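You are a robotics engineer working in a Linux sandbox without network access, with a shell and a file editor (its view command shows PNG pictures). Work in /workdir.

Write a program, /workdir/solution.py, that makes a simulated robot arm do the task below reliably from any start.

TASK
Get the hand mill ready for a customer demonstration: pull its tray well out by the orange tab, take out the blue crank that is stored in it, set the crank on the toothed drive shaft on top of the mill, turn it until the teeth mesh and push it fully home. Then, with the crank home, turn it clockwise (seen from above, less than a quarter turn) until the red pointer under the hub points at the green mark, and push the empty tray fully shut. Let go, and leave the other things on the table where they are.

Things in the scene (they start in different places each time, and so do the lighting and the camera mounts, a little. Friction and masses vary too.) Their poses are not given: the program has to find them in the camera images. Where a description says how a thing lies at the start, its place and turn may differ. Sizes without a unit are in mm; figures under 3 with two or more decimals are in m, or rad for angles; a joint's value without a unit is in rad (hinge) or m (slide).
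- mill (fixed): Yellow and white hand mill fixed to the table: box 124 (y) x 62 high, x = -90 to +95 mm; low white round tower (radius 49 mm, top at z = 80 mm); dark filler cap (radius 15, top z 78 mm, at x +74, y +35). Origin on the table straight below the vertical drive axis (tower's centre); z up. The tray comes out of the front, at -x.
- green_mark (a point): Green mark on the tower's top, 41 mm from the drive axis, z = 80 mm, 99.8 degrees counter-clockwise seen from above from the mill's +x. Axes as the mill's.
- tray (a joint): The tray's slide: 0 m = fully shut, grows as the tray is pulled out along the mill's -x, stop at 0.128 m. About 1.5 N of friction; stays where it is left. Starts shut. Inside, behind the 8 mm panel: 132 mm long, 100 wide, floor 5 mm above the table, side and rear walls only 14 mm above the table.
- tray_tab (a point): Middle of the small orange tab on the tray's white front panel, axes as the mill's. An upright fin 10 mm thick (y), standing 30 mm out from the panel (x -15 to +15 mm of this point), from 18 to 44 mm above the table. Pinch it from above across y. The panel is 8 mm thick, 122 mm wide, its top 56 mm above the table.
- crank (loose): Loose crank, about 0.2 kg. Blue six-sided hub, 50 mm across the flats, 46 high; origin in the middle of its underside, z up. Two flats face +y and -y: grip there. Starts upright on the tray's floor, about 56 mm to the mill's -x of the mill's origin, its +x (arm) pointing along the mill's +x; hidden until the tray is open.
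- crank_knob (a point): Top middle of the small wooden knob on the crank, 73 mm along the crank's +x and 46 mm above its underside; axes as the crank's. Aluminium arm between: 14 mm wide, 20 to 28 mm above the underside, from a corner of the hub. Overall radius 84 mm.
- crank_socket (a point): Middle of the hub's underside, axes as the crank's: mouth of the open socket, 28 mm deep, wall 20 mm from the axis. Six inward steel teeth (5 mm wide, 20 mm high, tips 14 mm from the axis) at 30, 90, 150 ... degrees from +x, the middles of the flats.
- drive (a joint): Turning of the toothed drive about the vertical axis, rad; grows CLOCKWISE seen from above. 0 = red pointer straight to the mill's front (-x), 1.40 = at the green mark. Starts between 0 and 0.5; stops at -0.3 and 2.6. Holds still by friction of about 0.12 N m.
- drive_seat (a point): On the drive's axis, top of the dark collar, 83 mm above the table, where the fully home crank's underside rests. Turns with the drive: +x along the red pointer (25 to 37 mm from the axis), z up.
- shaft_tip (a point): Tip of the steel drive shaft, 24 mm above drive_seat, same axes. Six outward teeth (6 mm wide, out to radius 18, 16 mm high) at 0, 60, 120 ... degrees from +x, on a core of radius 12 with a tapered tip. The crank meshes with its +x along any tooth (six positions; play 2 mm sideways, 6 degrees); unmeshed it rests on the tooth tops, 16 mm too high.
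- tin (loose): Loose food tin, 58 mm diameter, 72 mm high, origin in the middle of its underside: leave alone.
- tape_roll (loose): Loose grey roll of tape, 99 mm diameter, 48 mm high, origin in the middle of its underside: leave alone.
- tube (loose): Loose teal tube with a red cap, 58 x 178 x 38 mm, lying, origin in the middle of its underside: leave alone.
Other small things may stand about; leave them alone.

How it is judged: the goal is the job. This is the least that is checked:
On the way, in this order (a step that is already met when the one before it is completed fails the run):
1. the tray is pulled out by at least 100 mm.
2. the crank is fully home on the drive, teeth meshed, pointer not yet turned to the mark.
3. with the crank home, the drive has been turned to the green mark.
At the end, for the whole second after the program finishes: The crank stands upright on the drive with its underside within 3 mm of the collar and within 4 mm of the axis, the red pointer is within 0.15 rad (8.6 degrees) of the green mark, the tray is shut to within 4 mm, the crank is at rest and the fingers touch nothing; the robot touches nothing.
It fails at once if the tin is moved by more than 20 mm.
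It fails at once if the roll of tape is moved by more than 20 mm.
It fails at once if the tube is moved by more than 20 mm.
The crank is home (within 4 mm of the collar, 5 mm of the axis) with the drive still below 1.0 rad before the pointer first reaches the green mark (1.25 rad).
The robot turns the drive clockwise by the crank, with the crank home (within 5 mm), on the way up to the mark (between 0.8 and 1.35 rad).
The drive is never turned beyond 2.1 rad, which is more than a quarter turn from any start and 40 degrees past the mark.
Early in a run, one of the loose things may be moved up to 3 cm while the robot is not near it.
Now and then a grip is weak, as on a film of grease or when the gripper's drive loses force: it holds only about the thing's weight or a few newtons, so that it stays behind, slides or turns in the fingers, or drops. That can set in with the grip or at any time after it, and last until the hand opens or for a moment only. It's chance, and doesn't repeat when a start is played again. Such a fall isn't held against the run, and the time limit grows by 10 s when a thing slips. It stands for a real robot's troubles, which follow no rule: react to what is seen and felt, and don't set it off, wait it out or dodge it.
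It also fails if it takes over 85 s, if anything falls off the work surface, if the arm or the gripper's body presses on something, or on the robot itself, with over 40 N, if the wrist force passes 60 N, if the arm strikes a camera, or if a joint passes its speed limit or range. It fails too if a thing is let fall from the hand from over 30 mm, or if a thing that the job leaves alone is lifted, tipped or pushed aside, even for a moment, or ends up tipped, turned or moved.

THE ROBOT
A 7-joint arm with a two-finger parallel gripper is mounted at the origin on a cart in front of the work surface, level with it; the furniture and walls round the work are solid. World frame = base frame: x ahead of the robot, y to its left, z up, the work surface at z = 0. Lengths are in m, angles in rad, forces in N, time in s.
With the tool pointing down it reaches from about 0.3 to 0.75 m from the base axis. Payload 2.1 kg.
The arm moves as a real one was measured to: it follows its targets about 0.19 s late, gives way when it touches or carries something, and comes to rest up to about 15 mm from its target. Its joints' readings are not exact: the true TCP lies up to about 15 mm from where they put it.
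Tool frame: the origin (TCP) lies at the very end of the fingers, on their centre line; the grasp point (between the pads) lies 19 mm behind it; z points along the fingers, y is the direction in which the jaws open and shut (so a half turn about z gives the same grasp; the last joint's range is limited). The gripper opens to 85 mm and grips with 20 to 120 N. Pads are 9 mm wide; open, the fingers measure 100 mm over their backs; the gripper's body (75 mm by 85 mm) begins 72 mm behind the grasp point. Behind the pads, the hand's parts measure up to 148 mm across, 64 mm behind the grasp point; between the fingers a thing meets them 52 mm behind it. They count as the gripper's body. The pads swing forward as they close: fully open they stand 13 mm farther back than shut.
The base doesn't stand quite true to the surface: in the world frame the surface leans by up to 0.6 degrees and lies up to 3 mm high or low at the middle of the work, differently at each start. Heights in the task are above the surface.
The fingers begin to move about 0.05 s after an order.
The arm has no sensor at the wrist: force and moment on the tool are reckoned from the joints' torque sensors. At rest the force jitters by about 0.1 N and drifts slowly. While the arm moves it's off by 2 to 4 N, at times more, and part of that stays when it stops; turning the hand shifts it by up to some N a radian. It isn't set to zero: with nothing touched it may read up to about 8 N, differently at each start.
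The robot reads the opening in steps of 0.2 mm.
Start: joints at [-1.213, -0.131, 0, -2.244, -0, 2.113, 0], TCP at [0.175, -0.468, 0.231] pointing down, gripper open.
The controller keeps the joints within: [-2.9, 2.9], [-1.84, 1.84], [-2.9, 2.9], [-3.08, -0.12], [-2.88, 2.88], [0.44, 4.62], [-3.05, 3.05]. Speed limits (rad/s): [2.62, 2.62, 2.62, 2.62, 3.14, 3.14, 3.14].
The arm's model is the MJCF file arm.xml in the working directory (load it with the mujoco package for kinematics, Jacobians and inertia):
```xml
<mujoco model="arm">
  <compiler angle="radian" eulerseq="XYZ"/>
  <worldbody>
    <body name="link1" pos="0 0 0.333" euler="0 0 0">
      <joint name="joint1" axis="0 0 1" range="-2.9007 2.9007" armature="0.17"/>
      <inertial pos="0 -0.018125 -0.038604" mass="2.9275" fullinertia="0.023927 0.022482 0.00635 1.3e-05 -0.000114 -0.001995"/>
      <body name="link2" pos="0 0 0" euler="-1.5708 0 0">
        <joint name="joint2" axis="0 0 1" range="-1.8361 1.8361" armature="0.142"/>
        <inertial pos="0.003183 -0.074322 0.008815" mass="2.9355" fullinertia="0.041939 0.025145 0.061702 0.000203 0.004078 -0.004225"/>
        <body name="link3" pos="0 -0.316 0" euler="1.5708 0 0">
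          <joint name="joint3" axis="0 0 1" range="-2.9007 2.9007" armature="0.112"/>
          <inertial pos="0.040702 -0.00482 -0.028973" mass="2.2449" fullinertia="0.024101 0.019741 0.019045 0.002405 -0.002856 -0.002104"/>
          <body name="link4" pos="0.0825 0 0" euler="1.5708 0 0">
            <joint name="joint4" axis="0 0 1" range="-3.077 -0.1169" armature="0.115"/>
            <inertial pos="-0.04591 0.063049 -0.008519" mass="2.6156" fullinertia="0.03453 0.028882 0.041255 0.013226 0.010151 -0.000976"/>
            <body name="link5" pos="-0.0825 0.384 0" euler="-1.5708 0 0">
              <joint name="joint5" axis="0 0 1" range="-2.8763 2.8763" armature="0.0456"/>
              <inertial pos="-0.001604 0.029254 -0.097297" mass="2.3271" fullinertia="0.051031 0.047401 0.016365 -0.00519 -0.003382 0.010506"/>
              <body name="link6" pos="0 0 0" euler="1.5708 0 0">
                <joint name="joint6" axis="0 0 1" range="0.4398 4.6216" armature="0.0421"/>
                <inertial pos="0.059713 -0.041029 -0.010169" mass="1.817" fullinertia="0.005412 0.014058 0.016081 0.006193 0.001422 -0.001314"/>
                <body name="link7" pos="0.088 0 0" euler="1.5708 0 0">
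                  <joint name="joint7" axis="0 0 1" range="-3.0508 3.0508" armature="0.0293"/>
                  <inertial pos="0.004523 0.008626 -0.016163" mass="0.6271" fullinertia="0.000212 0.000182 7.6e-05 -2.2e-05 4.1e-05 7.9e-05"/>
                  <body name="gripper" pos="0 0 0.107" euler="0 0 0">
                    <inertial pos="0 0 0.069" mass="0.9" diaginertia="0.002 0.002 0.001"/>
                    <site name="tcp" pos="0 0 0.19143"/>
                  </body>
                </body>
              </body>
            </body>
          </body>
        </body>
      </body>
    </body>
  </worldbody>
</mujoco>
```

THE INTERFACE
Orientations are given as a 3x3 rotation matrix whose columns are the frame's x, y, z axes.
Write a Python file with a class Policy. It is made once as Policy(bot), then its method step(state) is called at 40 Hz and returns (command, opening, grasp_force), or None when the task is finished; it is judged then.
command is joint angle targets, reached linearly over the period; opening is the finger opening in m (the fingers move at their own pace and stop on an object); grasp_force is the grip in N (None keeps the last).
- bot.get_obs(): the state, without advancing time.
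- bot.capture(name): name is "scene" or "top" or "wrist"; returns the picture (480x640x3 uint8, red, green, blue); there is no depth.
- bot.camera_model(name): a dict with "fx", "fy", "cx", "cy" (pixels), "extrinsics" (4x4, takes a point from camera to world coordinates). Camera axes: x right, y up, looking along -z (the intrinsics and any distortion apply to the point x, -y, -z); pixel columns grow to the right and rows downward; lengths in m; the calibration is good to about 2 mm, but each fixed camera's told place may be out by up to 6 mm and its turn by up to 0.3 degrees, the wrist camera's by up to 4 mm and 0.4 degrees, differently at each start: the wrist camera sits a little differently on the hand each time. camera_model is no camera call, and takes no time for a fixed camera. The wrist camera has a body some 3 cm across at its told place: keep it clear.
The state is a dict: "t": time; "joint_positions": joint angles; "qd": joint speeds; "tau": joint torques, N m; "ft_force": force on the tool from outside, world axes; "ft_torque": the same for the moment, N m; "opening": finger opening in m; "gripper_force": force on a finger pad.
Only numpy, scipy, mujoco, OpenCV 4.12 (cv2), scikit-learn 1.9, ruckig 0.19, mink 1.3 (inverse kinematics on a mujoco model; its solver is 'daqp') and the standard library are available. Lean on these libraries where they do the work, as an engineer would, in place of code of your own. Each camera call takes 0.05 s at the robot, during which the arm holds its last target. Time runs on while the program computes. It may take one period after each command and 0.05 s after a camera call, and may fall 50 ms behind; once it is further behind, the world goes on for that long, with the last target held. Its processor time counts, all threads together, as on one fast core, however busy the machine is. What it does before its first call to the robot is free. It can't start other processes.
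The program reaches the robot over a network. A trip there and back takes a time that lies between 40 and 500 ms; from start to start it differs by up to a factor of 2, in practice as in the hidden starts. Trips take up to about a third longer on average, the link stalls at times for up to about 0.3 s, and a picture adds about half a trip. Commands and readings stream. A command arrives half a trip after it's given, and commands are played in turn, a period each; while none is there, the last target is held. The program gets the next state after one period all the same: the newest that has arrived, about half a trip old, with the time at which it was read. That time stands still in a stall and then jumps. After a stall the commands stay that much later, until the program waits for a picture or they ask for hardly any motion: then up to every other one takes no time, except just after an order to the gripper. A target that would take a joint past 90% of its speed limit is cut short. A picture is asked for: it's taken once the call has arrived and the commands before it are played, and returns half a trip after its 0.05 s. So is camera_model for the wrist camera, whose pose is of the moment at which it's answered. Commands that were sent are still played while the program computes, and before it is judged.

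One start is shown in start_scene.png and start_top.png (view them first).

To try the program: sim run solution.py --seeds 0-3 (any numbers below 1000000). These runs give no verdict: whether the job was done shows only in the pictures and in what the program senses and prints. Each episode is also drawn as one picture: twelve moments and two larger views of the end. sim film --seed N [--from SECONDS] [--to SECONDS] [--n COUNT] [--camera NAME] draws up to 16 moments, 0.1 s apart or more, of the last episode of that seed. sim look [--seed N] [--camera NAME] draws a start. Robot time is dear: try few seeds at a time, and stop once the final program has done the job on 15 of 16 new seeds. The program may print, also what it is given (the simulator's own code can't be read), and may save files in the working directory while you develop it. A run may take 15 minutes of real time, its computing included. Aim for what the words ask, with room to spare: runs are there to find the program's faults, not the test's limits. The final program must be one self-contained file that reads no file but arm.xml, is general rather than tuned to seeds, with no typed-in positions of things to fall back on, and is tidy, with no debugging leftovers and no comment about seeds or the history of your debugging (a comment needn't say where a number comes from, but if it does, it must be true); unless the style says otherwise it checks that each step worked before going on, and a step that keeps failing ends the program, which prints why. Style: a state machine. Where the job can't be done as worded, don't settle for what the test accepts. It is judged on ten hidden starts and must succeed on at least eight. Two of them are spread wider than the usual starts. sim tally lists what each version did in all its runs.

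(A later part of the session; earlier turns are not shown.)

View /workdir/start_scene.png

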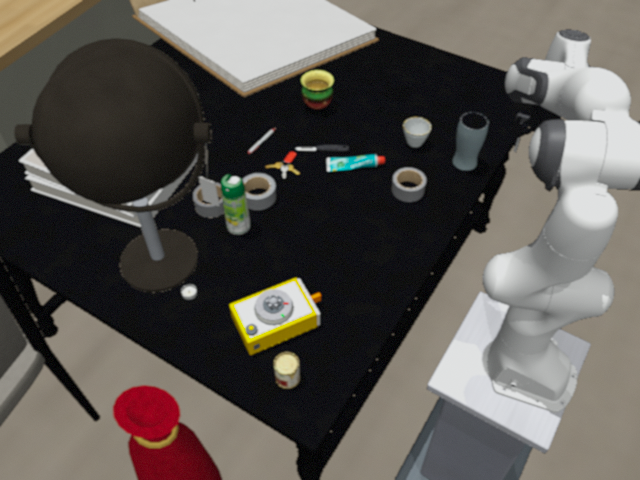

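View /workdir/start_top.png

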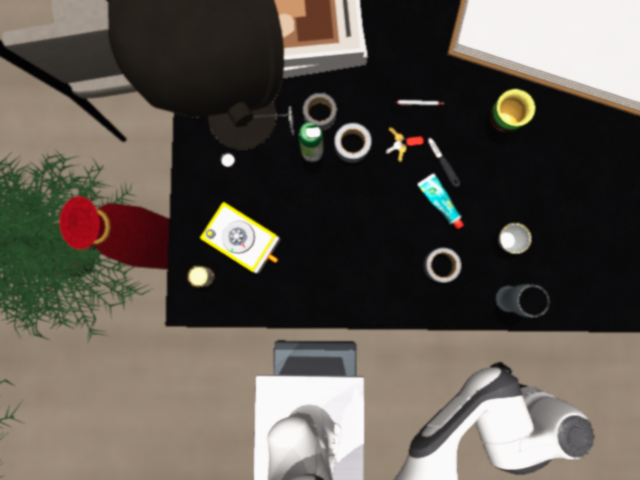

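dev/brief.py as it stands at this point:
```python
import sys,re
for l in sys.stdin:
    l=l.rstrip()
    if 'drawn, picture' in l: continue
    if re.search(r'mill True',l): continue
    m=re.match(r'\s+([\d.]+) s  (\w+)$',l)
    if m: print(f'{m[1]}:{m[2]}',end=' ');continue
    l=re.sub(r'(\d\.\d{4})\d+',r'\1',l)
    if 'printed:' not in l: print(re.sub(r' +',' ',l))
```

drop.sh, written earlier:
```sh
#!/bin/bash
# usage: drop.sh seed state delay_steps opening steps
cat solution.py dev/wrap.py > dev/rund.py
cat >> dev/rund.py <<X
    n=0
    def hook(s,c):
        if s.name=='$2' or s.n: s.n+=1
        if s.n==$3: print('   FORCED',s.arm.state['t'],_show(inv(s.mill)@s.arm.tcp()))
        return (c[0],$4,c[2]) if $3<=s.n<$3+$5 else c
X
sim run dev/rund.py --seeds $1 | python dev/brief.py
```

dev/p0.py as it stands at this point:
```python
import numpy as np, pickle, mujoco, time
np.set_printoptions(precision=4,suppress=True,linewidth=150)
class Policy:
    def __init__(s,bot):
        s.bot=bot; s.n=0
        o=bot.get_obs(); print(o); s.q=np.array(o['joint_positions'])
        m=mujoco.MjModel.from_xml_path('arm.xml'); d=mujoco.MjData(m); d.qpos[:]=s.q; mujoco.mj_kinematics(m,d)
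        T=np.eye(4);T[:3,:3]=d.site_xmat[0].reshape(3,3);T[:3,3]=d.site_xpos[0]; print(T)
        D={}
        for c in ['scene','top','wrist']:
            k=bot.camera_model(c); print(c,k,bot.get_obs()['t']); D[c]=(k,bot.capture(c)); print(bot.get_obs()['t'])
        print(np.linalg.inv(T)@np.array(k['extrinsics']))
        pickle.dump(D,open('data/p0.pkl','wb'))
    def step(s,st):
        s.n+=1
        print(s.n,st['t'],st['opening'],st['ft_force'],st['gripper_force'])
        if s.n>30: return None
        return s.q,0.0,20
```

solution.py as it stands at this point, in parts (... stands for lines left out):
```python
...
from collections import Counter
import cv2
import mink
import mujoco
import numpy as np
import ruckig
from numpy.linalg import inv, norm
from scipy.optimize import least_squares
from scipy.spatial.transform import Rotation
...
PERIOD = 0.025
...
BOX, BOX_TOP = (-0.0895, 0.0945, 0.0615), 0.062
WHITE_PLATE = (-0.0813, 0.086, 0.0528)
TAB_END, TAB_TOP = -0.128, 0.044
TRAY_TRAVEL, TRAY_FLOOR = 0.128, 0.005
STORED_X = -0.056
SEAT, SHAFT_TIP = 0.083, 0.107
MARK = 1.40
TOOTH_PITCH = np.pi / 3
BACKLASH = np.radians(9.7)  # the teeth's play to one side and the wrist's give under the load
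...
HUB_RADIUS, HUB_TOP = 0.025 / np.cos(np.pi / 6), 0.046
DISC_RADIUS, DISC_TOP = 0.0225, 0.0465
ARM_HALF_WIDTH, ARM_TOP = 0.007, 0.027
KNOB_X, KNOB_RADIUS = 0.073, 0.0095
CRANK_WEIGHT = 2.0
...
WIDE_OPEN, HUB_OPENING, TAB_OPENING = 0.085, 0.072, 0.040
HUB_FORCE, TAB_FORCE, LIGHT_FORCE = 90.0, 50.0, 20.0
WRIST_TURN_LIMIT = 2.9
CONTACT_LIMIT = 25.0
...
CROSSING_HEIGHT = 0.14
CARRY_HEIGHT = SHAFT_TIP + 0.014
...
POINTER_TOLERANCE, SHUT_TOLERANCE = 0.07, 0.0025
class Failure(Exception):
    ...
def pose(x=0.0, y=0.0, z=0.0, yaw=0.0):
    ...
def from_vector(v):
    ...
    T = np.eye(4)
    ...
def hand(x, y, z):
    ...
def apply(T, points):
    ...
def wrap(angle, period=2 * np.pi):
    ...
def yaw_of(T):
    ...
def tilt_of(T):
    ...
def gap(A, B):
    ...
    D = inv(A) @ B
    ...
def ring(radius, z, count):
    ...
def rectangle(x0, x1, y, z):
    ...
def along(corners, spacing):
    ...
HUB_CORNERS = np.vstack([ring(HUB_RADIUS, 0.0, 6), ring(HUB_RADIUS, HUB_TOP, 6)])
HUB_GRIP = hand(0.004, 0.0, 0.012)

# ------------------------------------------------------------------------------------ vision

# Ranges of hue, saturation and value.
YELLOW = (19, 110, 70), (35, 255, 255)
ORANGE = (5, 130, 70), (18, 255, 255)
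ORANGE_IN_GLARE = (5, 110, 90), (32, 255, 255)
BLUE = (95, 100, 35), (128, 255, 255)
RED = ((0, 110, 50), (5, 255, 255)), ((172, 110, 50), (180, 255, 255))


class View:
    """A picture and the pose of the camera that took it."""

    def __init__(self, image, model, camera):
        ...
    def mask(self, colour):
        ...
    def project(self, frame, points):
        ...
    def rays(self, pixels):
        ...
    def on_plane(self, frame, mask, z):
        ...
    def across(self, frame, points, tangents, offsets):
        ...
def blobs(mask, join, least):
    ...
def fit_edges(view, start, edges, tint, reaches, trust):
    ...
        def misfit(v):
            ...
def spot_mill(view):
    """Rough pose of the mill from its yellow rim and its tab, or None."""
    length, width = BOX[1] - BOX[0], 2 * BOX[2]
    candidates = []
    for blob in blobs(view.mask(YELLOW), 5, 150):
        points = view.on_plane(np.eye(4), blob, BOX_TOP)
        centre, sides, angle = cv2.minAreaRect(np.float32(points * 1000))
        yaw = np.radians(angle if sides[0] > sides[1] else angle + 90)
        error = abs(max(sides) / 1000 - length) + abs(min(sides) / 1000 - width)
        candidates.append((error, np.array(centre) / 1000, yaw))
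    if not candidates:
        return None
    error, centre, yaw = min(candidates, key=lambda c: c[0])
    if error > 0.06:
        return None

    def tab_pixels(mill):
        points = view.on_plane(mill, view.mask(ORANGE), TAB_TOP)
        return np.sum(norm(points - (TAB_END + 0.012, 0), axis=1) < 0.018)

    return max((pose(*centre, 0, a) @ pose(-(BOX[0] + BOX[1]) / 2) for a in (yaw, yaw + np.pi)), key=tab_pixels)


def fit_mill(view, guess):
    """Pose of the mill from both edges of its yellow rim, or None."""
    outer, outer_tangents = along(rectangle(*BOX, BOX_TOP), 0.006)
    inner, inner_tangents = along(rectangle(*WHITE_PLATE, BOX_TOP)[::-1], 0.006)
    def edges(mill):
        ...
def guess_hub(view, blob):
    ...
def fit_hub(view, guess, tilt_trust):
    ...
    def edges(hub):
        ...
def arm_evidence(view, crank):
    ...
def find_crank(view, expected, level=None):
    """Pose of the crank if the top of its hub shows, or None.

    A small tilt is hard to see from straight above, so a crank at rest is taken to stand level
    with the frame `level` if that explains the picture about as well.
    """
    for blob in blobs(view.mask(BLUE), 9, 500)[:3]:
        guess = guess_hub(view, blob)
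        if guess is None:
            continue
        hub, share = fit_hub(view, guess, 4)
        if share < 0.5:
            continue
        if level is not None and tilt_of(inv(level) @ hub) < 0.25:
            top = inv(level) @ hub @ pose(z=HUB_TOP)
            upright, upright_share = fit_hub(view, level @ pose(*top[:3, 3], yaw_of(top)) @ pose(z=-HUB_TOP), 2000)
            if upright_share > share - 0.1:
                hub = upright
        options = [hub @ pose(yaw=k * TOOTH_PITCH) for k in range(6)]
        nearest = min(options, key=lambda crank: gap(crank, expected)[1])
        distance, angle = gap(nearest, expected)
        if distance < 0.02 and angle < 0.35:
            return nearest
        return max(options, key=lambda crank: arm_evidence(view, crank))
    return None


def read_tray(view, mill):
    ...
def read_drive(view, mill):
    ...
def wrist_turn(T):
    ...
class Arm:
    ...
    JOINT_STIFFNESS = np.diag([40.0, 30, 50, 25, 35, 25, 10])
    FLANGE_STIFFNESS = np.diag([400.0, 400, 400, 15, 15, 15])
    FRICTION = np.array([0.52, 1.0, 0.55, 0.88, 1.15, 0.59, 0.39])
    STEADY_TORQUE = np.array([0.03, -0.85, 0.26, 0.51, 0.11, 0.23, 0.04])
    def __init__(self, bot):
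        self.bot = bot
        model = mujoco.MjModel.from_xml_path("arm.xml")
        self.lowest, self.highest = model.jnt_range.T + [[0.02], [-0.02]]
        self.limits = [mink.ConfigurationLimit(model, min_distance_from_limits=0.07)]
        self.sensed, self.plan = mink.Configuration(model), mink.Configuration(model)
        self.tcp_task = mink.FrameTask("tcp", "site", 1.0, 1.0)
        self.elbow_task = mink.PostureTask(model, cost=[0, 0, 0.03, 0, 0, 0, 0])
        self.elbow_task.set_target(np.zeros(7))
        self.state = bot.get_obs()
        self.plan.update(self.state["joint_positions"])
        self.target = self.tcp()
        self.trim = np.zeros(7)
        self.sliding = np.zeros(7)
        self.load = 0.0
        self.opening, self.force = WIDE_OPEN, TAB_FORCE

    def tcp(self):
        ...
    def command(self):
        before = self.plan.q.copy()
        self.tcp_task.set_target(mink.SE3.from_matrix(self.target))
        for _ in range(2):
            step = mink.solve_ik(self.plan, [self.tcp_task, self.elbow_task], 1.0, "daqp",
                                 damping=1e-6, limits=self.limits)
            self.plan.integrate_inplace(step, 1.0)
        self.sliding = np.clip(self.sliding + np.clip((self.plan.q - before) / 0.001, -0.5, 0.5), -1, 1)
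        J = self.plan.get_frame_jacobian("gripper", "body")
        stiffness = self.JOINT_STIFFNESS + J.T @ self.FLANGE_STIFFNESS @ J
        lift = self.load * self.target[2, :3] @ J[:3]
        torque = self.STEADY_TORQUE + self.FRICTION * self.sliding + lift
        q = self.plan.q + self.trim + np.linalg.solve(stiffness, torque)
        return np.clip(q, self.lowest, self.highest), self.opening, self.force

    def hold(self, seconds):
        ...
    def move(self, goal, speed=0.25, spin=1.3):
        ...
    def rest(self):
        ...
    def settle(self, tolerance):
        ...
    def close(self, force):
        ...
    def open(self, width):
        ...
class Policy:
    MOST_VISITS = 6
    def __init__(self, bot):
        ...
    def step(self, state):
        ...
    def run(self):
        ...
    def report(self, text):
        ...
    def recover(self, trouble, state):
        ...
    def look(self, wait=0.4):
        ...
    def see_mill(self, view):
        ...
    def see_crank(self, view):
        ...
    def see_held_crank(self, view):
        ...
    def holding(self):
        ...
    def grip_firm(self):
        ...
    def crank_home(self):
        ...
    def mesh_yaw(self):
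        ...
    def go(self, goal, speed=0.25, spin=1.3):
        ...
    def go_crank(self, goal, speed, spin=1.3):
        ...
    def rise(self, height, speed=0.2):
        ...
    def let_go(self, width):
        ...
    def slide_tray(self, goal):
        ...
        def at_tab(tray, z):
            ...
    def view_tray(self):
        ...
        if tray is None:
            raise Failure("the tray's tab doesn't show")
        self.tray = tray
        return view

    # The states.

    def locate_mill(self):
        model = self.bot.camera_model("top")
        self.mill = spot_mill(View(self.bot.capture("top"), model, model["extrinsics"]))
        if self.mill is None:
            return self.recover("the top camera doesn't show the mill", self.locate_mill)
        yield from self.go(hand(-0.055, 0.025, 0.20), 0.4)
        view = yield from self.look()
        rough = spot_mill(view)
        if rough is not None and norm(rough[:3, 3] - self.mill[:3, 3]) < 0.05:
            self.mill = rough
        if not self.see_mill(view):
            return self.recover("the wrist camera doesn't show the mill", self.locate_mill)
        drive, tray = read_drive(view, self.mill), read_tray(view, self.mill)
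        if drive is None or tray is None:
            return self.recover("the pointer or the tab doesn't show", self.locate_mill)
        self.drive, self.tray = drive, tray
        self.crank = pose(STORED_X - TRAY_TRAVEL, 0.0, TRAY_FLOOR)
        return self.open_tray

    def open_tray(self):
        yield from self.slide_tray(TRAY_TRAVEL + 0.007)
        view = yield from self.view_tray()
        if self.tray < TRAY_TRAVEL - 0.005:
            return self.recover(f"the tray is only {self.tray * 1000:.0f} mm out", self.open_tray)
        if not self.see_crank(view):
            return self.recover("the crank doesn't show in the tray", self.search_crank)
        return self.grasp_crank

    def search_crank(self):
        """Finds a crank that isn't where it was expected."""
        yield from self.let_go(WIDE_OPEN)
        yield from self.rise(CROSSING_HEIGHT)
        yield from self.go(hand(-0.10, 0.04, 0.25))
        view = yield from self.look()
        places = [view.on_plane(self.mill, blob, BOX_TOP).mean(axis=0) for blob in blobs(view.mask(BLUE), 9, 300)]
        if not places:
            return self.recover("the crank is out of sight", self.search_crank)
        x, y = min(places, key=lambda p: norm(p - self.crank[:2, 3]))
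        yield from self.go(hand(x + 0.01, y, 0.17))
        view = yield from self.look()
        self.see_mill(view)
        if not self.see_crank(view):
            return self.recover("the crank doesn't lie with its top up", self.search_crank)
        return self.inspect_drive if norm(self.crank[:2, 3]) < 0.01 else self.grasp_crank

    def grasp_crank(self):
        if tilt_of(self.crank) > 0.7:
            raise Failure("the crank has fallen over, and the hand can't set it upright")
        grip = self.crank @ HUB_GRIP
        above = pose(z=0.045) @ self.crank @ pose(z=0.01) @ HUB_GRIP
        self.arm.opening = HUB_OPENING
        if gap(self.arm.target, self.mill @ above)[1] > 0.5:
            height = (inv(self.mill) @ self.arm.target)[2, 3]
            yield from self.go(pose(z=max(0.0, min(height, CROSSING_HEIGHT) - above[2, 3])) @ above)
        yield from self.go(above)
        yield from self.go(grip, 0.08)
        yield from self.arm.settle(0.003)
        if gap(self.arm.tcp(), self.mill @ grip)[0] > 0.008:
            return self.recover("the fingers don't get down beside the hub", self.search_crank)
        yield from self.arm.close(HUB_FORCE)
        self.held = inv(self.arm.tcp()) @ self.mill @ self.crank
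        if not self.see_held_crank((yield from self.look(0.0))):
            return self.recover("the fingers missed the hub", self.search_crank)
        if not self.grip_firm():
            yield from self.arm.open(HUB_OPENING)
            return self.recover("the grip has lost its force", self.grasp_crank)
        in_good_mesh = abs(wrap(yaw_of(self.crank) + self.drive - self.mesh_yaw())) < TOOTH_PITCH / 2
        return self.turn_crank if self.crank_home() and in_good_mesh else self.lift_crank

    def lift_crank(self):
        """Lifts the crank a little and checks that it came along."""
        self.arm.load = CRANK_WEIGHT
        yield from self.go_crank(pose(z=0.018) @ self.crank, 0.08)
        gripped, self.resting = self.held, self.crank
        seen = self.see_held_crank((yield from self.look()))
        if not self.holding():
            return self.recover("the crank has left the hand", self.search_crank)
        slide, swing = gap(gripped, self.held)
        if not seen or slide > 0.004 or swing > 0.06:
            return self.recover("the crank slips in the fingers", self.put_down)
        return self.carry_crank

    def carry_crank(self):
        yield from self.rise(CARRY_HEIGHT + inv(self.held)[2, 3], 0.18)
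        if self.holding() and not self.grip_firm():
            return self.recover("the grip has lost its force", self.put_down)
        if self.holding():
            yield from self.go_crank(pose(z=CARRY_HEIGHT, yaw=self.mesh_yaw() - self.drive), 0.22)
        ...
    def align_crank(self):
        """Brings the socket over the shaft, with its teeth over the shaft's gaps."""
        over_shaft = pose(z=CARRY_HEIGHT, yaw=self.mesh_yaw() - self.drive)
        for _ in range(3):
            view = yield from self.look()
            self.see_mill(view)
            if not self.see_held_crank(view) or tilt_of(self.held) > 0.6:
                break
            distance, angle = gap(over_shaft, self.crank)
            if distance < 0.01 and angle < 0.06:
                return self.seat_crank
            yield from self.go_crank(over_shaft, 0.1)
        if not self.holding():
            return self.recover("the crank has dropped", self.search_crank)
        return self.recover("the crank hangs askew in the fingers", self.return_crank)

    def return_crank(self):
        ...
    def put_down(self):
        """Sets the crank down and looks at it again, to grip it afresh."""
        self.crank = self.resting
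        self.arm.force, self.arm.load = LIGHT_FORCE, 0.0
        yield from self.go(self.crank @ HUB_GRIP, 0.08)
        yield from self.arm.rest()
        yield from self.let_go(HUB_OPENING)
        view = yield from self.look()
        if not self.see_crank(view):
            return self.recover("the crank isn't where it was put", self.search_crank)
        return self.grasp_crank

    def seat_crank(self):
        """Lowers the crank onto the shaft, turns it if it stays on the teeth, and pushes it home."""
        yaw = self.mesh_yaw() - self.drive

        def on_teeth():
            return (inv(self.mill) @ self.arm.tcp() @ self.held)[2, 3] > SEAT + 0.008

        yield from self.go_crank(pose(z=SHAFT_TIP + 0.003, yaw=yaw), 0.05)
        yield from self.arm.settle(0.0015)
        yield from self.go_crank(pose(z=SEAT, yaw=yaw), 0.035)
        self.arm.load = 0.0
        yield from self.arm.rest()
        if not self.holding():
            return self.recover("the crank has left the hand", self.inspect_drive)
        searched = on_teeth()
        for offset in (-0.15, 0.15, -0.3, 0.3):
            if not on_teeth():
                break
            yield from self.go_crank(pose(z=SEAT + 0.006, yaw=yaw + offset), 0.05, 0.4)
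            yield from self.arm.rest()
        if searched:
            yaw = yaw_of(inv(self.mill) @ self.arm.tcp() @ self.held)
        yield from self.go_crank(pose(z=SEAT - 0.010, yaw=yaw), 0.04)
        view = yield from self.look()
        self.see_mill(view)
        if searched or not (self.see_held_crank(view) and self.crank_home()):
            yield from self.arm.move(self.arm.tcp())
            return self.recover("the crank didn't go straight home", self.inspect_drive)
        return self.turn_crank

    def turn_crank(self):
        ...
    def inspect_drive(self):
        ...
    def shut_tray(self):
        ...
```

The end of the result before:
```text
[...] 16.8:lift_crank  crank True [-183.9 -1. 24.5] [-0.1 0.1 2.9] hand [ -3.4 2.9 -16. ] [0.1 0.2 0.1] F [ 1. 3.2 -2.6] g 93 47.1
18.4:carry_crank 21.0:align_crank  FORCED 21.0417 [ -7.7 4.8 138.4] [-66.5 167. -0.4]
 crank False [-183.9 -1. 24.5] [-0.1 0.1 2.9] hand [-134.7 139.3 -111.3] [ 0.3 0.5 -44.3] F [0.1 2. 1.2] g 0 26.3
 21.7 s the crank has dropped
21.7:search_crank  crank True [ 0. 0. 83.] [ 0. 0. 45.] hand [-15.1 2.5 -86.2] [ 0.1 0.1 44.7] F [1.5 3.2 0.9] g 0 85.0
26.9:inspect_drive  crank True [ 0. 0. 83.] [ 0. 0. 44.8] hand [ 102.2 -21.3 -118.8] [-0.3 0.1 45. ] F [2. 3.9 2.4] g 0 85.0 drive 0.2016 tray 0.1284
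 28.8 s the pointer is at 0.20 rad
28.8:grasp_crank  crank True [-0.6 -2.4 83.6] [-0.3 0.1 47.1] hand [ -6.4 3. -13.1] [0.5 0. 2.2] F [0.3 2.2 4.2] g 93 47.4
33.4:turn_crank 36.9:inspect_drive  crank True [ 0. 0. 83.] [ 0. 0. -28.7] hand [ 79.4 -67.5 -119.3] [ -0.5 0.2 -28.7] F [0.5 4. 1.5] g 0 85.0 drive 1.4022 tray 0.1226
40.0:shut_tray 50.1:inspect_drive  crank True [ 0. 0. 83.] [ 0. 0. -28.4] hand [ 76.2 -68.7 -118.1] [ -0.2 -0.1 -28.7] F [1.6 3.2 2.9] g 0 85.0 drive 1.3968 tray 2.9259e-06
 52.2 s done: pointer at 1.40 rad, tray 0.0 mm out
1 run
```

```bash
cd /workdir; sim film --seed 9 --from 20 --to 26 --n 12 --camera wrist; sim film --seed 8 --from 18.4 --to 23 --n 12 --camera wrist; python - <<'E'
import pickle,numpy as np,cv2
pics=pickle.load(open('data/r_633_179.pkl','rb'))[1]
cv2.imwrite('m.png',np.hstack([p[1][...,::-1] for p in pics if p[0]=='search_crank'][:2]))
E
```

View /workdir/m.png

```text
picture: /workdir/pics/part_1_9.png
picture: /workdir/pics/part_2_8.png
```

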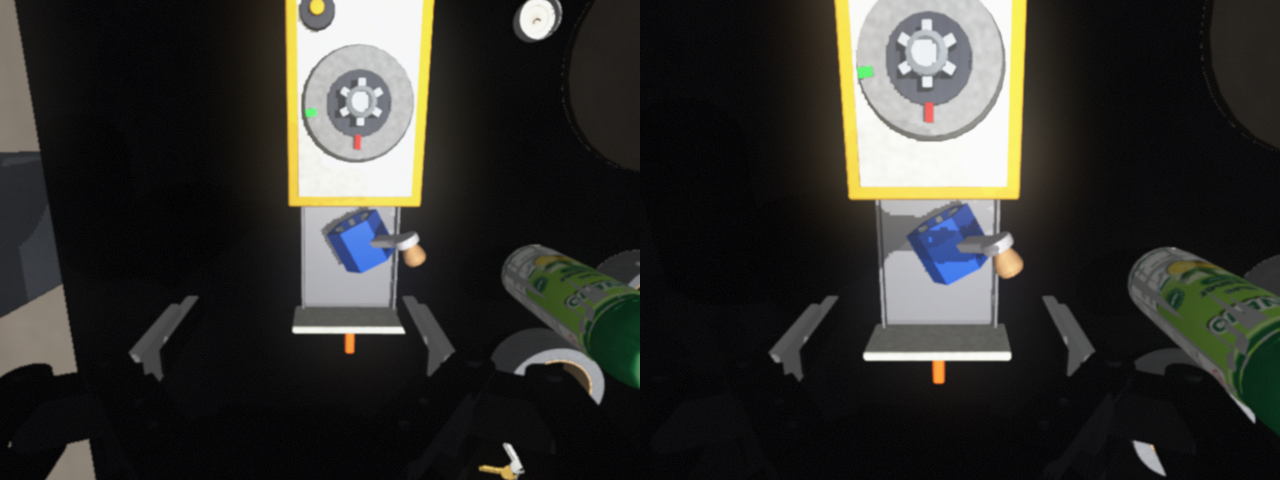

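```bash
cd /workdir; python - <<'E'
s=open('solution.py').read()
def rep(a,b):
    global s
    assert s.count(a)==1,a
    s=s.replace(a,b)
rep('''        self.arm.force, self.arm.load = LIGHT_FORCE, 0.0
        yield from self.go(self.crank @ HUB_GRIP, 0.08)
        yield from self.arm.rest()
''','''        self.arm.force = LIGHT_FORCE
        yield from self.go(self.crank @ HUB_GRIP, 0.08)
        yield from self.arm.rest()
        if not self.holding():
            return self.recover("the crank has dropped", self.search_crank)
''')
open('solution.py','w').write(s)
E
cat solution.py dev/wrap.py > dev/rund.py; cat >> dev/rund.py <<'E'
    n=0;m=0;first=True
    def hook(s,c):
        if s.name=='open_tray' and s.arm.opening==0:
            s.n+=1
            if 45<s.n<120 and s.first: return c[0],.02,c[2]
        if s.name=='carry_crank' and s.first: s.first=False;s.drive+=.27
        if s.name=='turn_crank':
            s.m+=1
            if 30<s.m<100: return c[0],.066,c[2]
        return c
E
sim run dev/rund.py --seeds 11 | python dev/brief.py; dev/drop.sh 12 carry_crank 30 0.0500 14
```

```text
seed 11: ran (84.49 s, 0.27 s of it while the program computed)
 peaks (forces smoothed over 0.04 s; joint_speed as a share of its limit): {'wrist_N': 12.26, 'joint_speed': 0.5}
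0.1:locate_mill  id 582_36 trip 0.0833
3.2:open_tray  13.3 s the tray is only 6 mm out
13.3:open_tray  crank True [-186.9 4.9 7.4] [ 0. 0. -2.5] hand [ -19.7 3.3 -132.5] [-0.1 0.1 -2.6] F [-1.5 1.3 -0.6] g 0 85.0
23.1:grasp_crank  crank True [-184.7 3.1 5.8] [-0. 0.2 -2.5] hand [ -4.3 -0.9 -15.1] [-0. 0.3 -0.1] F [-2.9 -0.4 0.6] g 93 47.1
26.7:lift_crank  crank True [-183.9 1.4 25.8] [-0.1 0.2 -2.5] hand [ -4.2 -1. -15.1] [-0.1 0.3 -0.1] F [-2.1 -0.4 -3.5] g 93 47.1
28.3:carry_crank 30.9:align_crank  crank True [ 0.4 3.8 119.6] [-0.1 0. 17.6] hand [ -4.2 -1. -15.2] [-0.1 0.3 -0. ] F [-2.5 1.1 -2.2] g 93 47.1
31.6:seat_crank  45.6 s the crank didn't go straight home
45.6:inspect_drive  crank True [ 0. 0. 83.] [ 0. 0. 34.3] hand [ 93.2 -49.2 -117.7] [-0.1 0.5 34. ] F [-2.3 1.7 0. ] g 0 85.0 drive 0.4652 tray 0.1280
 48.8 s the pointer is at 0.47 rad
48.8:grasp_crank  crank True [ 2. 0.1 83.6] [-0.4 -0.2 34.2] hand [ -3.2 -1.1 -11.8] [-0.4 0. -0.2] F [-2.1 0.8 0.7] g 94 47.4
53.3:turn_crank 56.6:inspect_drive  crank True [ 0. 0. 83.] [ 0. 0. -41.1] hand [ 78.8 -67.6 -119.4] [ -1.1 -0.2 -41. ] F [-2.1 0.8 -0.7] g 0 85.0 drive 0.5475 tray 0.1272
 59.7 s the pointer is at 0.55 rad
59.7:grasp_crank  crank True [ 1. 2.9 85.3] [ 0.3 0.2 -42.4] hand [-4.5 -0.9 -9.9] [-0. 0.1 -1.5] F [-2.6 3.3 0.6] g 92 47.6
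64.4:lift_crank  crank True [ 1.5 2.9 104.7] [ 0.5 0.1 -42.6] hand [-4.5 -0.9 -9.8] [ 0. 0.1 -1.7] F [-1.7 1.1 -2.7] g 92 47.6
65.9:carry_crank 68.2:align_crank  crank True [ -1.3 0.3 119.5] [ 0. 0.5 28.2] hand [-4.4 -0.8 -9.9] [-0. 0.1 -1.8] F [-0.7 1.7 -2.1] g 92 47.6
68.8:seat_crank  crank True [ 0.5 0.8 83.5] [-0.5 0.4 28.8] hand [-4.4 -0.8 -9.9] [ 0. 0.1 -1.7] F [-3.4 0. 7. ] g 93 47.6
73.7:turn_crank 76.7:inspect_drive  crank True [ 0. 0. 83.] [ 0. 0. -28.6] hand [ 76.6 -66.9 -119.6] [ -1.2 0.6 -28.8] F [-1.8 1.8 -0.1] g 0 85.0 drive 1.3891 tray 0.1270
79.8:shut_tray 1 run
seed 12: ran (57.26 s, 0.18 s of it while the program computed)
 peaks (forces smoothed over 0.04 s; joint_speed as a share of its limit): {'wrist_N': 9.07, 'joint_speed': 0.38}
0.1:locate_mill  id 661_48 trip 0.075
3.3:open_tray  crank True [-184.8 -1.6 9.1] [-0. 0. 1.6] hand [ -15.3 1. -131.6] [-0.1 0. 1.3] F [-0.4 4.2 -0.6] g 0 85.0
13.2:grasp_crank  crank True [-183.1 -1.1 7.7] [-0.4 0.6 2.3] hand [ -3.1 0.4 -14.3] [-0.2 0.6 0.6] F [-0.2 3.2 1.5] g 95 46.9
16.8:lift_crank  crank True [-183.1 -0.8 25.3] [-0.4 0.6 2.1] hand [ -3.1 0.4 -14.3] [-0.2 0.5 0.5] F [-0.2 2.6 -3.3] g 95 46.9
18.4:carry_crank  FORCED 19.1167 [-180.2 -1.6 52.7] [ 2.5 -180. -0. ]
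 19.6 s the grip has lost its force
19.6:put_down  crank True [-183. 1.4 7.9] [-0. 0. 2.7] hand [ -2.4 4.2 -60.9] [ 0.4 -0.7 0.4] F [ 1.4 2.6 -1.7] g 0 72.0
24.1:grasp_crank  crank True [-182.7 1.9 7.8] [-0.4 0.6 3.1] hand [ -4.4 0.4 -13. ] [-0.2 0.5 0.3] F [0.8 3.6 0.9] g 95 46.9
27.4:lift_crank  crank True [-182.8 2.1 25.3] [-0.4 0.6 3.1] hand [ -4.5 0.4 -13. ] [-0.2 0.5 0.4] F [ 1.5 3. -2.7] g 94 46.9
29.0:carry_crank 31.6:align_crank  crank True [ 2.3 1. 116.8] [ 0.4 -0.5 39.7] hand [ -4.5 0.4 -13.2] [-0.1 0.4 0.2] F [ 0.4 1. -2.2] g 94 46.9
32.3:seat_crank  crank True [-0. 0.6 83.2] [-0.2 0.3 40. ] hand [ -4.5 0.5 -13.1] [-0.1 0.7 0.2] F [-0.6 1.1 5.2] g 95 46.9
37.1:turn_crank 40.4:inspect_drive  crank True [ 0. 0. 83.] [ 0. 0. -28.9] hand [ 78. -66.7 -120.1] [ -0.8 0.1 -28.9] F [ 0.9 1.7 -2.1] g 0 85.0 drive 1.4085 tray 0.1286
43.4:shut_tray 53.6:inspect_drive  crank True [ 0. 0. 83.] [ 0. 0. -28.5] hand [ 75. -67.9 -117. ] [ -0.4 -0.2 -28.4] F [ 0.5 1.2 -0.1] g 0 85.0 drive 1.4018 tray 0.0003
 55.8 s done: pointer at 1.40 rad, tray 0.3 mm out
1 run
```

```bash
cd /workdir; python - <<'E'
s=open('solution.py').read()
def rep(a,b):
    global s
    assert s.count(a)==1,a
    s=s.replace(a,b)
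rep("for offset in (-0.15, 0.15, -0.3, 0.3):","for offset in (-0.25, 0.25):")
rep("yaw=yaw + offset), 0.05, 0.4)","yaw=yaw + offset), 0.05, 0.35)")
rep('mink.FrameTask("tcp", "site", 1.0, 1.0)','mink.FrameTask("tcp", "site", 1.0, 1.0, lm_damping=1.0)')
rep('''    return max((pose(*centre, 0, a) @ pose(-(BOX[0] + BOX[1]) / 2) for a in (yaw, yaw + np.pi)), key=tab_pixels)
''','''    mill = max((pose(*centre, 0, a) @ pose(-(BOX[0] + BOX[1]) / 2) for a in (yaw, yaw + np.pi)), key=tab_pixels)
    return mill if tab_pixels(mill) else None
''')
a=s.index("    def locate_mill");b=s.index("    def open_tray")
s=s[:a]+'''    def locate_mill(self):
        model = self.bot.camera_model("top")
        yield
        self.mill = spot_mill(View(self.bot.capture("top"), model, model["extrinsics"]))
        if self.mill is None:
            return self.recover("the top camera doesn't show the mill", self.locate_mill)
        return self.survey_mill

    def survey_mill(self):
        yield from self.go(hand(-0.052, 0.04, 0.205), 0.4)
        view = yield from self.look()
        rough = spot_mill(view)
        if rough is not None and norm(rough[:3, 3] - self.mill[:3, 3]) < 0.05:
            self.mill = rough
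        if not self.see_mill(view):
            return self.recover("the wrist camera doesn't show the mill", self.survey_mill)
        drive, tray = read_drive(view, self.mill), read_tray(view, self.mill)
        if drive is None or tray is None:
            return self.recover("the pointer or the tab doesn't show", self.survey_mill)
        self.drive, self.tray = drive, tray
        self.crank = pose(STORED_X - TRAY_TRAVEL, 0.0, TRAY_FLOOR)
        return self.open_tray

'''+s[b:]
open('solution.py','w').write(s)
E
cat > dev/stress.py <<'E'
import sys,pickle,glob;sys.path.insert(0,'.')
from solution import *
np.set_printoptions(precision=1,suppress=True,linewidth=170)
def alt(im,g,c,veil):
    x=(im/255.)**2.2*g*np.array(c)+veil;return (np.clip(x,0,1)**(1/2.2)*255).astype(np.uint8)
A=[(1,(1,1,1),0),(.4,(1,1,1),0),(1.8,(1,1,1),0),(1,(1.2,1,.75),0),(1,(.8,1,1.25),0),(1,(1,1,1),.04),(1.4,(1,1,1),.08)]
k=pickle.load(open('data/p0.pkl','rb'))['top'][0]
tops=[cv2.imread(f)[...,::-1].copy() for f in sorted(glob.glob('data/tops/*'))]
ref=[spot_mill(View(i,k,k['extrinsics'])) for i in tops]
P=[]
for f in sorted(glob.glob('data/r_*')):
    if '633_179' in f: continue
    pics=pickle.load(open(f,'rb'))[1][:9];P+=[(p,pics[min(i+1,len(pics)-1)][4]) for i,p in enumerate(pics)]
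def meas(p,M,a):
    v=View(alt(p[1],*a),p[2],p[3]);n=p[0];o={}
    if n=='locate_mill': o['spot']=spot_mill(v)
    if n in('locate_mill','open_tray','align_crank','seat_crank','inspect_drive','shut_tray'): o['mill']=fit_mill(v,M)
    if n in('locate_mill','inspect_drive'): o['drive']=read_drive(v,M)
    if n in('locate_mill','open_tray','shut_tray'): o['tray']=read_tray(v,M)
    if n not in('locate_mill','shut_tray'):
        c=find_crank(v,M@p[7],M if n in('open_tray','inspect_drive') else None);o['crank']=None if c is None else c@pose(z=.046 if n=='inspect_drive' else 0)
    return o
R0=[meas(p,M,A[0]) for p,M in P]
print('base none',[(p[0],k) for (p,M),r in zip(P,R0) for k in r if r[k] is None],len(P))
for a in A[1:]:
    r=[spot_mill(View(alt(i,*a),k,k['extrinsics'])) for i in tops]
    g=np.array([gap(x,y) for x,y in zip(r,ref) if x is not None]+[(0,0)]);print(a,'top none',sum(x is None for x in r),'max',g.max(0)*(1e3,57))
    E={};N=Counter()
    for (p,M),r0 in zip(P,R0):
        for key,x in meas(p,M,a).items():
            if r0[key] is None: continue
            if x is None: N[p[0],key]+=1
            else: E.setdefault(key,[]).append(np.array(gap(x,r0[key]))*(1e3,57) if np.ndim(x) else [abs(x-r0[key])*1e3])
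    print('    ',dict(N),{k:np.max(v,0) for k,v in E.items()})
E
python dev/stress.py
cat > dev/reach.py <<'E'
import sys;sys.path.insert(0,'.')
from solution import *
import itertools
np.set_printoptions(precision=2,suppress=True,linewidth=170)
class B:
    def get_obs(s): return dict(joint_positions=np.array([-1.213,-.131,0,-2.244,0,2.113,0]),ft_force=np.zeros(3),opening=.05)
for x,y,a in itertools.product((.43,.76),(-.1,.26),(40,115)):
    M=pose(x,y,0,np.radians(a));arm=Arm(B());d=.0
    k=TOOTH_PITCH if wrist_turn(M@pose(yaw=TOOTH_PITCH-d)@HUB_GRIP)+MARK+BACKLASH-d<WRIST_TURN_LIMIT else 2*TOOTH_PITCH
    Q=[];err=0
    for g,sp in [(hand(-.052,.04,.205),.4),(hand(-.116,0,.025),.25),(hand(-.251,0,.025),.1),(hand(-.17,0,.14),.25),(pose(yaw=k-d)@hand(0,0,.135),.22),(pose(yaw=k-1.57)@hand(0,0,.09),.1),(hand(-.077,.064,.2),.25),(hand(-.1,.04,.25),.25)]:
        for _ in arm.move(M@g,sp): Q.append(arm.command()[0]);err=max(err,gap(arm.target,arm.plan.get_transform_frame_to_world('tcp','site').as_matrix())[0])
    Q=np.array(Q);print(x,y,a,'err mm %.1f'%(err*1e3),'v %.2f'%abs(np.diff(Q,axis=0)*40).max(),Q.min(0),Q.max(0))
E
python dev/reach.py
```

```text
base none [('align_crank', 'crank'), ('open_tray', 'crank')] 129
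(0.4, (1, 1, 1), 0) top none 0 max [16.4  1.1]
     {} {'spot': array([0.4, 0.2]), 'mill': array([0.9, 0.4]), 'drive': array([1.4]), 'tray': array([2.6]), 'crank': array([0.5, 2.6])}
(1.8, (1, 1, 1), 0) top none 0 max [17.7  1.1]
     {('open_tray', 'crank'): 1} {'spot': array([0.4, 0.2]), 'mill': array([2.1, 1. ]), 'drive': array([6.1]), 'tray': array([1.]), 'crank': array([ 3. , 59.7])}
(1, (1.2, 1, 0.75), 0) top none 0 max [14.8  1.1]
     {} {'spot': array([0.7, 0.3]), 'mill': array([2.3, 1.4]), 'drive': array([5.2]), 'tray': array([1.]), 'crank': array([2.9, 6.1])}
(1, (0.8, 1, 1.25), 0) top none 0 max [17.8  0.4]
     {('open_tray', 'crank'): 2, ('grasp_crank', 'crank'): 2, ('lift_crank', 'crank'): 2, ('put_down', 'crank'): 2} {'spot': array([0.8, 0.4]), 'mill': array([2.9, 1.3]), 'drive': array([4.7]), 'tray': array([1.]), 'crank': array([2.1, 4.4])}
(1, (1, 1, 1), 0.04) top none 0 max [15.9  0.4]
     {('open_tray', 'crank'): 1, ('lift_crank', 'crank'): 1} {'spot': array([0.5, 0.3]), 'mill': array([2.3, 0.9]), 'drive': array([5.9]), 'tray': array([0.9]), 'crank': array([ 5.7, 11.5])}
(1.4, (1, 1, 1), 0.08) top none 0 max [17.3  0.6]
     {('grasp_crank', 'crank'): 2, ('lift_crank', 'crank'): 4, ('put_down', 'crank'): 1, ('seat_crank', 'crank'): 2, ('open_tray', 'crank'): 3} {'spot': array([0.6, 0.3]), 'mill': array([2. , 0.9]), 'drive': array([8.9]), 'tray': array([1.]), 'crank': array([ 3.3, 11.3])}
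0.43 -0.1 40 err mm 0.0 v 2.26 [-1.21 -0.64 -0.   -2.9  -0.    1.99  0.  ] [-0.22  0.    0.01 -2.25  0.01  2.81  2.76]
0.43 -0.1 115 err mm 0.0 v 1.30 [-1.21 -0.36 -0.   -2.59 -0.    2.05 -0.16] [-0.22  0.54  0.01 -1.89  0.01  2.63  1.45]
0.43 0.26 40 err mm 48.4 v 2.62 [-1.21 -0.89 -0.02 -3.03 -0.03  2.    0.  ] [ 0.65  0.1   0.38 -2.25  0.18  2.82  3.01]
0.43 0.26 115 err mm 0.0 v 1.30 [-1.21 -0.73 -0.   -2.79 -0.    2.05  0.  ] [ 0.55  0.33  0.01 -2.25  0.01  2.65  2.22]
0.76 -0.1 40 err mm 0.0 v 1.60 [-1.21 -0.2  -0.   -2.33 -0.    1.89  0.  ] [-0.13  0.87  0.01 -1.04  0.    2.47  2.85]
0.76 -0.1 115 err mm 109.1 v 24.50 [-1.21 -0.17 -0.01 -2.29 -0.03  1.36 -0.06] [-0.12  1.45  0.02 -0.16  0.03  2.15  1.54]
0.76 0.26 40 err mm 63.6 v 19.13 [-1.21 -0.41 -0.01 -2.54 -0.02  1.28  0.  ] [ 0.38  1.4   0.02 -0.14  0.03  2.55  2.84]
0.76 0.26 115 err mm 54.7 v 22.81 [-1.21 -0.34 -0.01 -2.47 -0.03  1.43  0.  ] [ 0.33  1.48  0.02 -0.16  0.02  2.17  2.  ]
```

```bash
cd /workdir; python - <<'E'
s=open('solution.py').read()
def rep(a,b):
    global s
    assert s.count(a)==1,a
    s=s.replace(a,b)
rep("BLUE = (95, 100, 35), (128, 255, 255)\n","BLUES = [((92, saturation, 35), (128, 255, 255)) for saturation in (100, 140, 65)]\n")
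rep("blobs(view.mask(BLUE), 9, 300)]","blobs(view.mask(BLUES[0]), 9, 300)]")
rep("    for blob in blobs(view.mask(BLUE), 9, 500)[:3]:","    for blob in (blob for blue in BLUES for blob in blobs(view.mask(blue), 9, 500)[:2]):")
rep("if share < 0.5:","if share < 0.6:")
rep('''        self.limits = [mink.ConfigurationLimit(model, min_distance_from_limits=0.07)]
''','''        model.jnt_range[3, 1] = -0.45  # keeps the elbow from straightening
        self.limits = [mink.ConfigurationLimit(model, min_distance_from_limits=0.07),
                       mink.VelocityLimit(model, {model.joint(i).name: 2.0 for i in range(7)})]
''')
rep('''            step = mink.solve_ik(self.plan, [self.tcp_task, self.elbow_task], 1.0, "daqp",
                                 damping=1e-6, limits=self.limits)
            self.plan.integrate_inplace(step, 1.0)''','''            speeds = mink.solve_ik(self.plan, [self.tcp_task, self.elbow_task], PERIOD / 2, "daqp",
                                   damping=1e-6, limits=self.limits)
            self.plan.integrate_inplace(speeds, PERIOD / 2)''')
open('solution.py','w').write(s)
s=open('dev/stress.py').read()
s=s.replace("else: E.set","elif key=='crank' and gap(x,r0[key])[1]>.06: print('      off',p[0],np.array(gap(x,r0[key]))*(1e3,57),np.degrees(tilt_of(inv(M)@x)),(inv(M)@p[3])[:3,3]*1e3)\n            else: E.set").replace("n=='locate_mill'","n in('locate_mill','survey_mill')")
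open('dev/stress.py','w').write(s)
E
python dev/stress.py; sed -i 's/(.43,.76),(-.1,.26),(40,115)/(.45,.73),(-.08,.22),(45,110)/' dev/reach.py; python dev/reach.py
```

```text
base none [('align_crank', 'crank'), ('open_tray', 'crank')] 129
(0.4, (1, 1, 1), 0) top none 0 max [16.4  1.1]
     {} {'spot': array([0.4, 0.2]), 'mill': array([0.9, 0.4]), 'drive': array([1.4]), 'tray': array([2.6]), 'crank': array([0.5, 2.6])}
(1.8, (1, 1, 1), 0) top none 0 max [17.7  1.1]
      off inspect_drive [ 0.6 59.7] 0.0027293295392652804 [-23.6  38.1 372.7]
     {('open_tray', 'crank'): 1} {'spot': array([0.4, 0.2]), 'mill': array([2.1, 1. ]), 'drive': array([6.1]), 'tray': array([1.]), 'crank': array([3. , 0.5])}
(1, (1.2, 1, 0.75), 0) top none 0 max [14.8  1.1]
      off inspect_drive [0.8 6.1] 6.088060857959485 [ -8.1  54.7 375.3]
      off inspect_drive [0.7 6.1] 6.175175442206859 [ -6.3  55.3 373.7]
     {} {'spot': array([0.7, 0.3]), 'mill': array([2.3, 1.4]), 'drive': array([5.2]), 'tray': array([1.]), 'crank': array([2.9, 3.2])}
(1, (0.8, 1, 1.25), 0) top none 0 max [17.8  0.4]
      off inspect_drive [1.5 4.4] 4.39755302891874 [ -4.4  54.1 374.1]
     {('open_tray', 'crank'): 4, ('lift_crank', 'crank'): 5, ('grasp_crank', 'crank'): 2, ('put_down', 'crank'): 2, ('seat_crank', 'crank'): 1} {'spot': array([0.8, 0.4]), 'mill': array([2.9, 1.3]), 'drive': array([4.7]), 'tray': array([1.]), 'crank': array([2. , 2.2])}
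(1, (1, 1, 1), 0.04) top none 0 max [15.9  0.4]
      off put_down [4.2 4.4] 4.61477577285913 [-106.4  -11.3  238.7]
      off inspect_drive [0.5 5.3] 5.348378885379871 [ -8.1  54.7 375.3]
      off inspect_drive [0.6 5.5] 5.54134385553955 [ -6.3  55.3 373.7]
      off inspect_drive [0.4 4.2] 4.179117695437612 [ -2.6  52.3 374.9]
      off inspect_drive [1.1 5.9] 5.860701051835829 [ -6.1  56.6 373.3]
      off inspect_drive [0.7 9.9] 9.988239049476293 [ -7.2  54.2 375.3]
      off inspect_drive [ 1.7 11.5] 11.593811653243591 [ -7.4  57.8 373.4]
      off inspect_drive [1.8 5.8] 5.816047710046964 [ -2.9  56.4 372.2]
     {} {'spot': array([0.5, 0.3]), 'mill': array([2.3, 0.9]), 'drive': array([5.9]), 'tray': array([0.9]), 'crank': array([1.1, 2.4])}
(1.4, (1, 1, 1), 0.08) top none 0 max [17.3  0.6]
      off put_down [4.7 4.9] 4.658073356676565 [-106.4  -11.3  238.7]
      off inspect_drive [1.5 5.8] 5.830013447009908 [ -8.1  54.7 375.3]
      off inspect_drive [1.4 5.9] 5.9466027987296135 [ -6.3  55.3 373.7]
      off inspect_drive [0.4 5.4] 5.370318122817329 [ -5.1  51.4 375.7]
      off inspect_drive [0.9 6.1] 6.16956638022073 [ -2.5  55.6 374.2]
      off inspect_drive [ 0.7 10.2] 10.272890684659401 [ -7.2  54.2 375.3]
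      off inspect_drive [ 0.7 10.9] 10.954475039760375 [ -4.4  55.6 373. ]
      off inspect_drive [ 0.7 11. ] 11.007049057691034 [ -4.   55.8 373. ]
      off inspect_drive [ 1.9 11.3] 11.35286161650319 [ -7.4  57.8 373.4]
      off inspect_drive [1.7 6.2] 6.181240267625414 [ -2.9  56.4 372.2]
      off inspect_drive [0.4 4.8] 4.818792129981628 [ -6.8  53.3 374.7]
     {} {'spot': array([0.6, 0.3]), 'mill': array([2. , 0.9]), 'drive': array([8.9]), 'tray': array([1.]), 'crank': array([3.3, 3. ])}
0.45 -0.08 45 err mm 0.8 v 2.00 [-1.21 -0.57 -0.01 -2.83 -0.03  2.01  0.  ] [-0.16  0.04  0.36 -2.25  0.22  2.79  2.74]
0.45 -0.08 110 err mm 0.0 v 1.30 [-1.21 -0.36 -0.   -2.55 -0.    2.05 -0.02] [-0.17  0.53  0.01 -1.92  0.01  2.62  1.59]
0.45 0.22 45 err mm 31.5 v 2.00 [-1.21 -0.82 -0.01 -3.03 -0.03  2.03  0.  ] [ 0.55  0.09  0.22 -2.25  0.15  2.82  2.93]
0.45 0.22 110 err mm 0.0 v 1.30 [-1.21 -0.68 -0.   -2.76 -0.    2.05  0.  ] [ 0.46  0.33  0.01 -2.25  0.01  2.65  2.22]
0.73 -0.08 45 err mm 0.3 v 1.88 [-1.21 -0.22 -0.01 -2.35 -0.03  1.93  0.  ] [-0.1   0.73  0.2  -1.3   0.05  2.5   2.8 ]
0.73 -0.08 110 err mm 62.4 v 2.55 [-1.21 -0.18 -0.   -2.31 -0.02  1.64  0.  ] [-0.11  1.32  0.01 -0.48  0.01  2.15  1.65]
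0.73 0.22 45 err mm 0.3 v 1.60 [-1.21 -0.41 -0.01 -2.54 -0.03  1.91  0.  ] [ 0.33  0.85  0.15 -1.08  0.07  2.59  2.7 ]
0.73 0.22 110 err mm 8.2 v 2.56 [-1.21 -0.34 -0.   -2.48 -0.    1.73  0.  ] [ 0.3   1.32  0.01 -0.48  0.    2.17  2.06]
```

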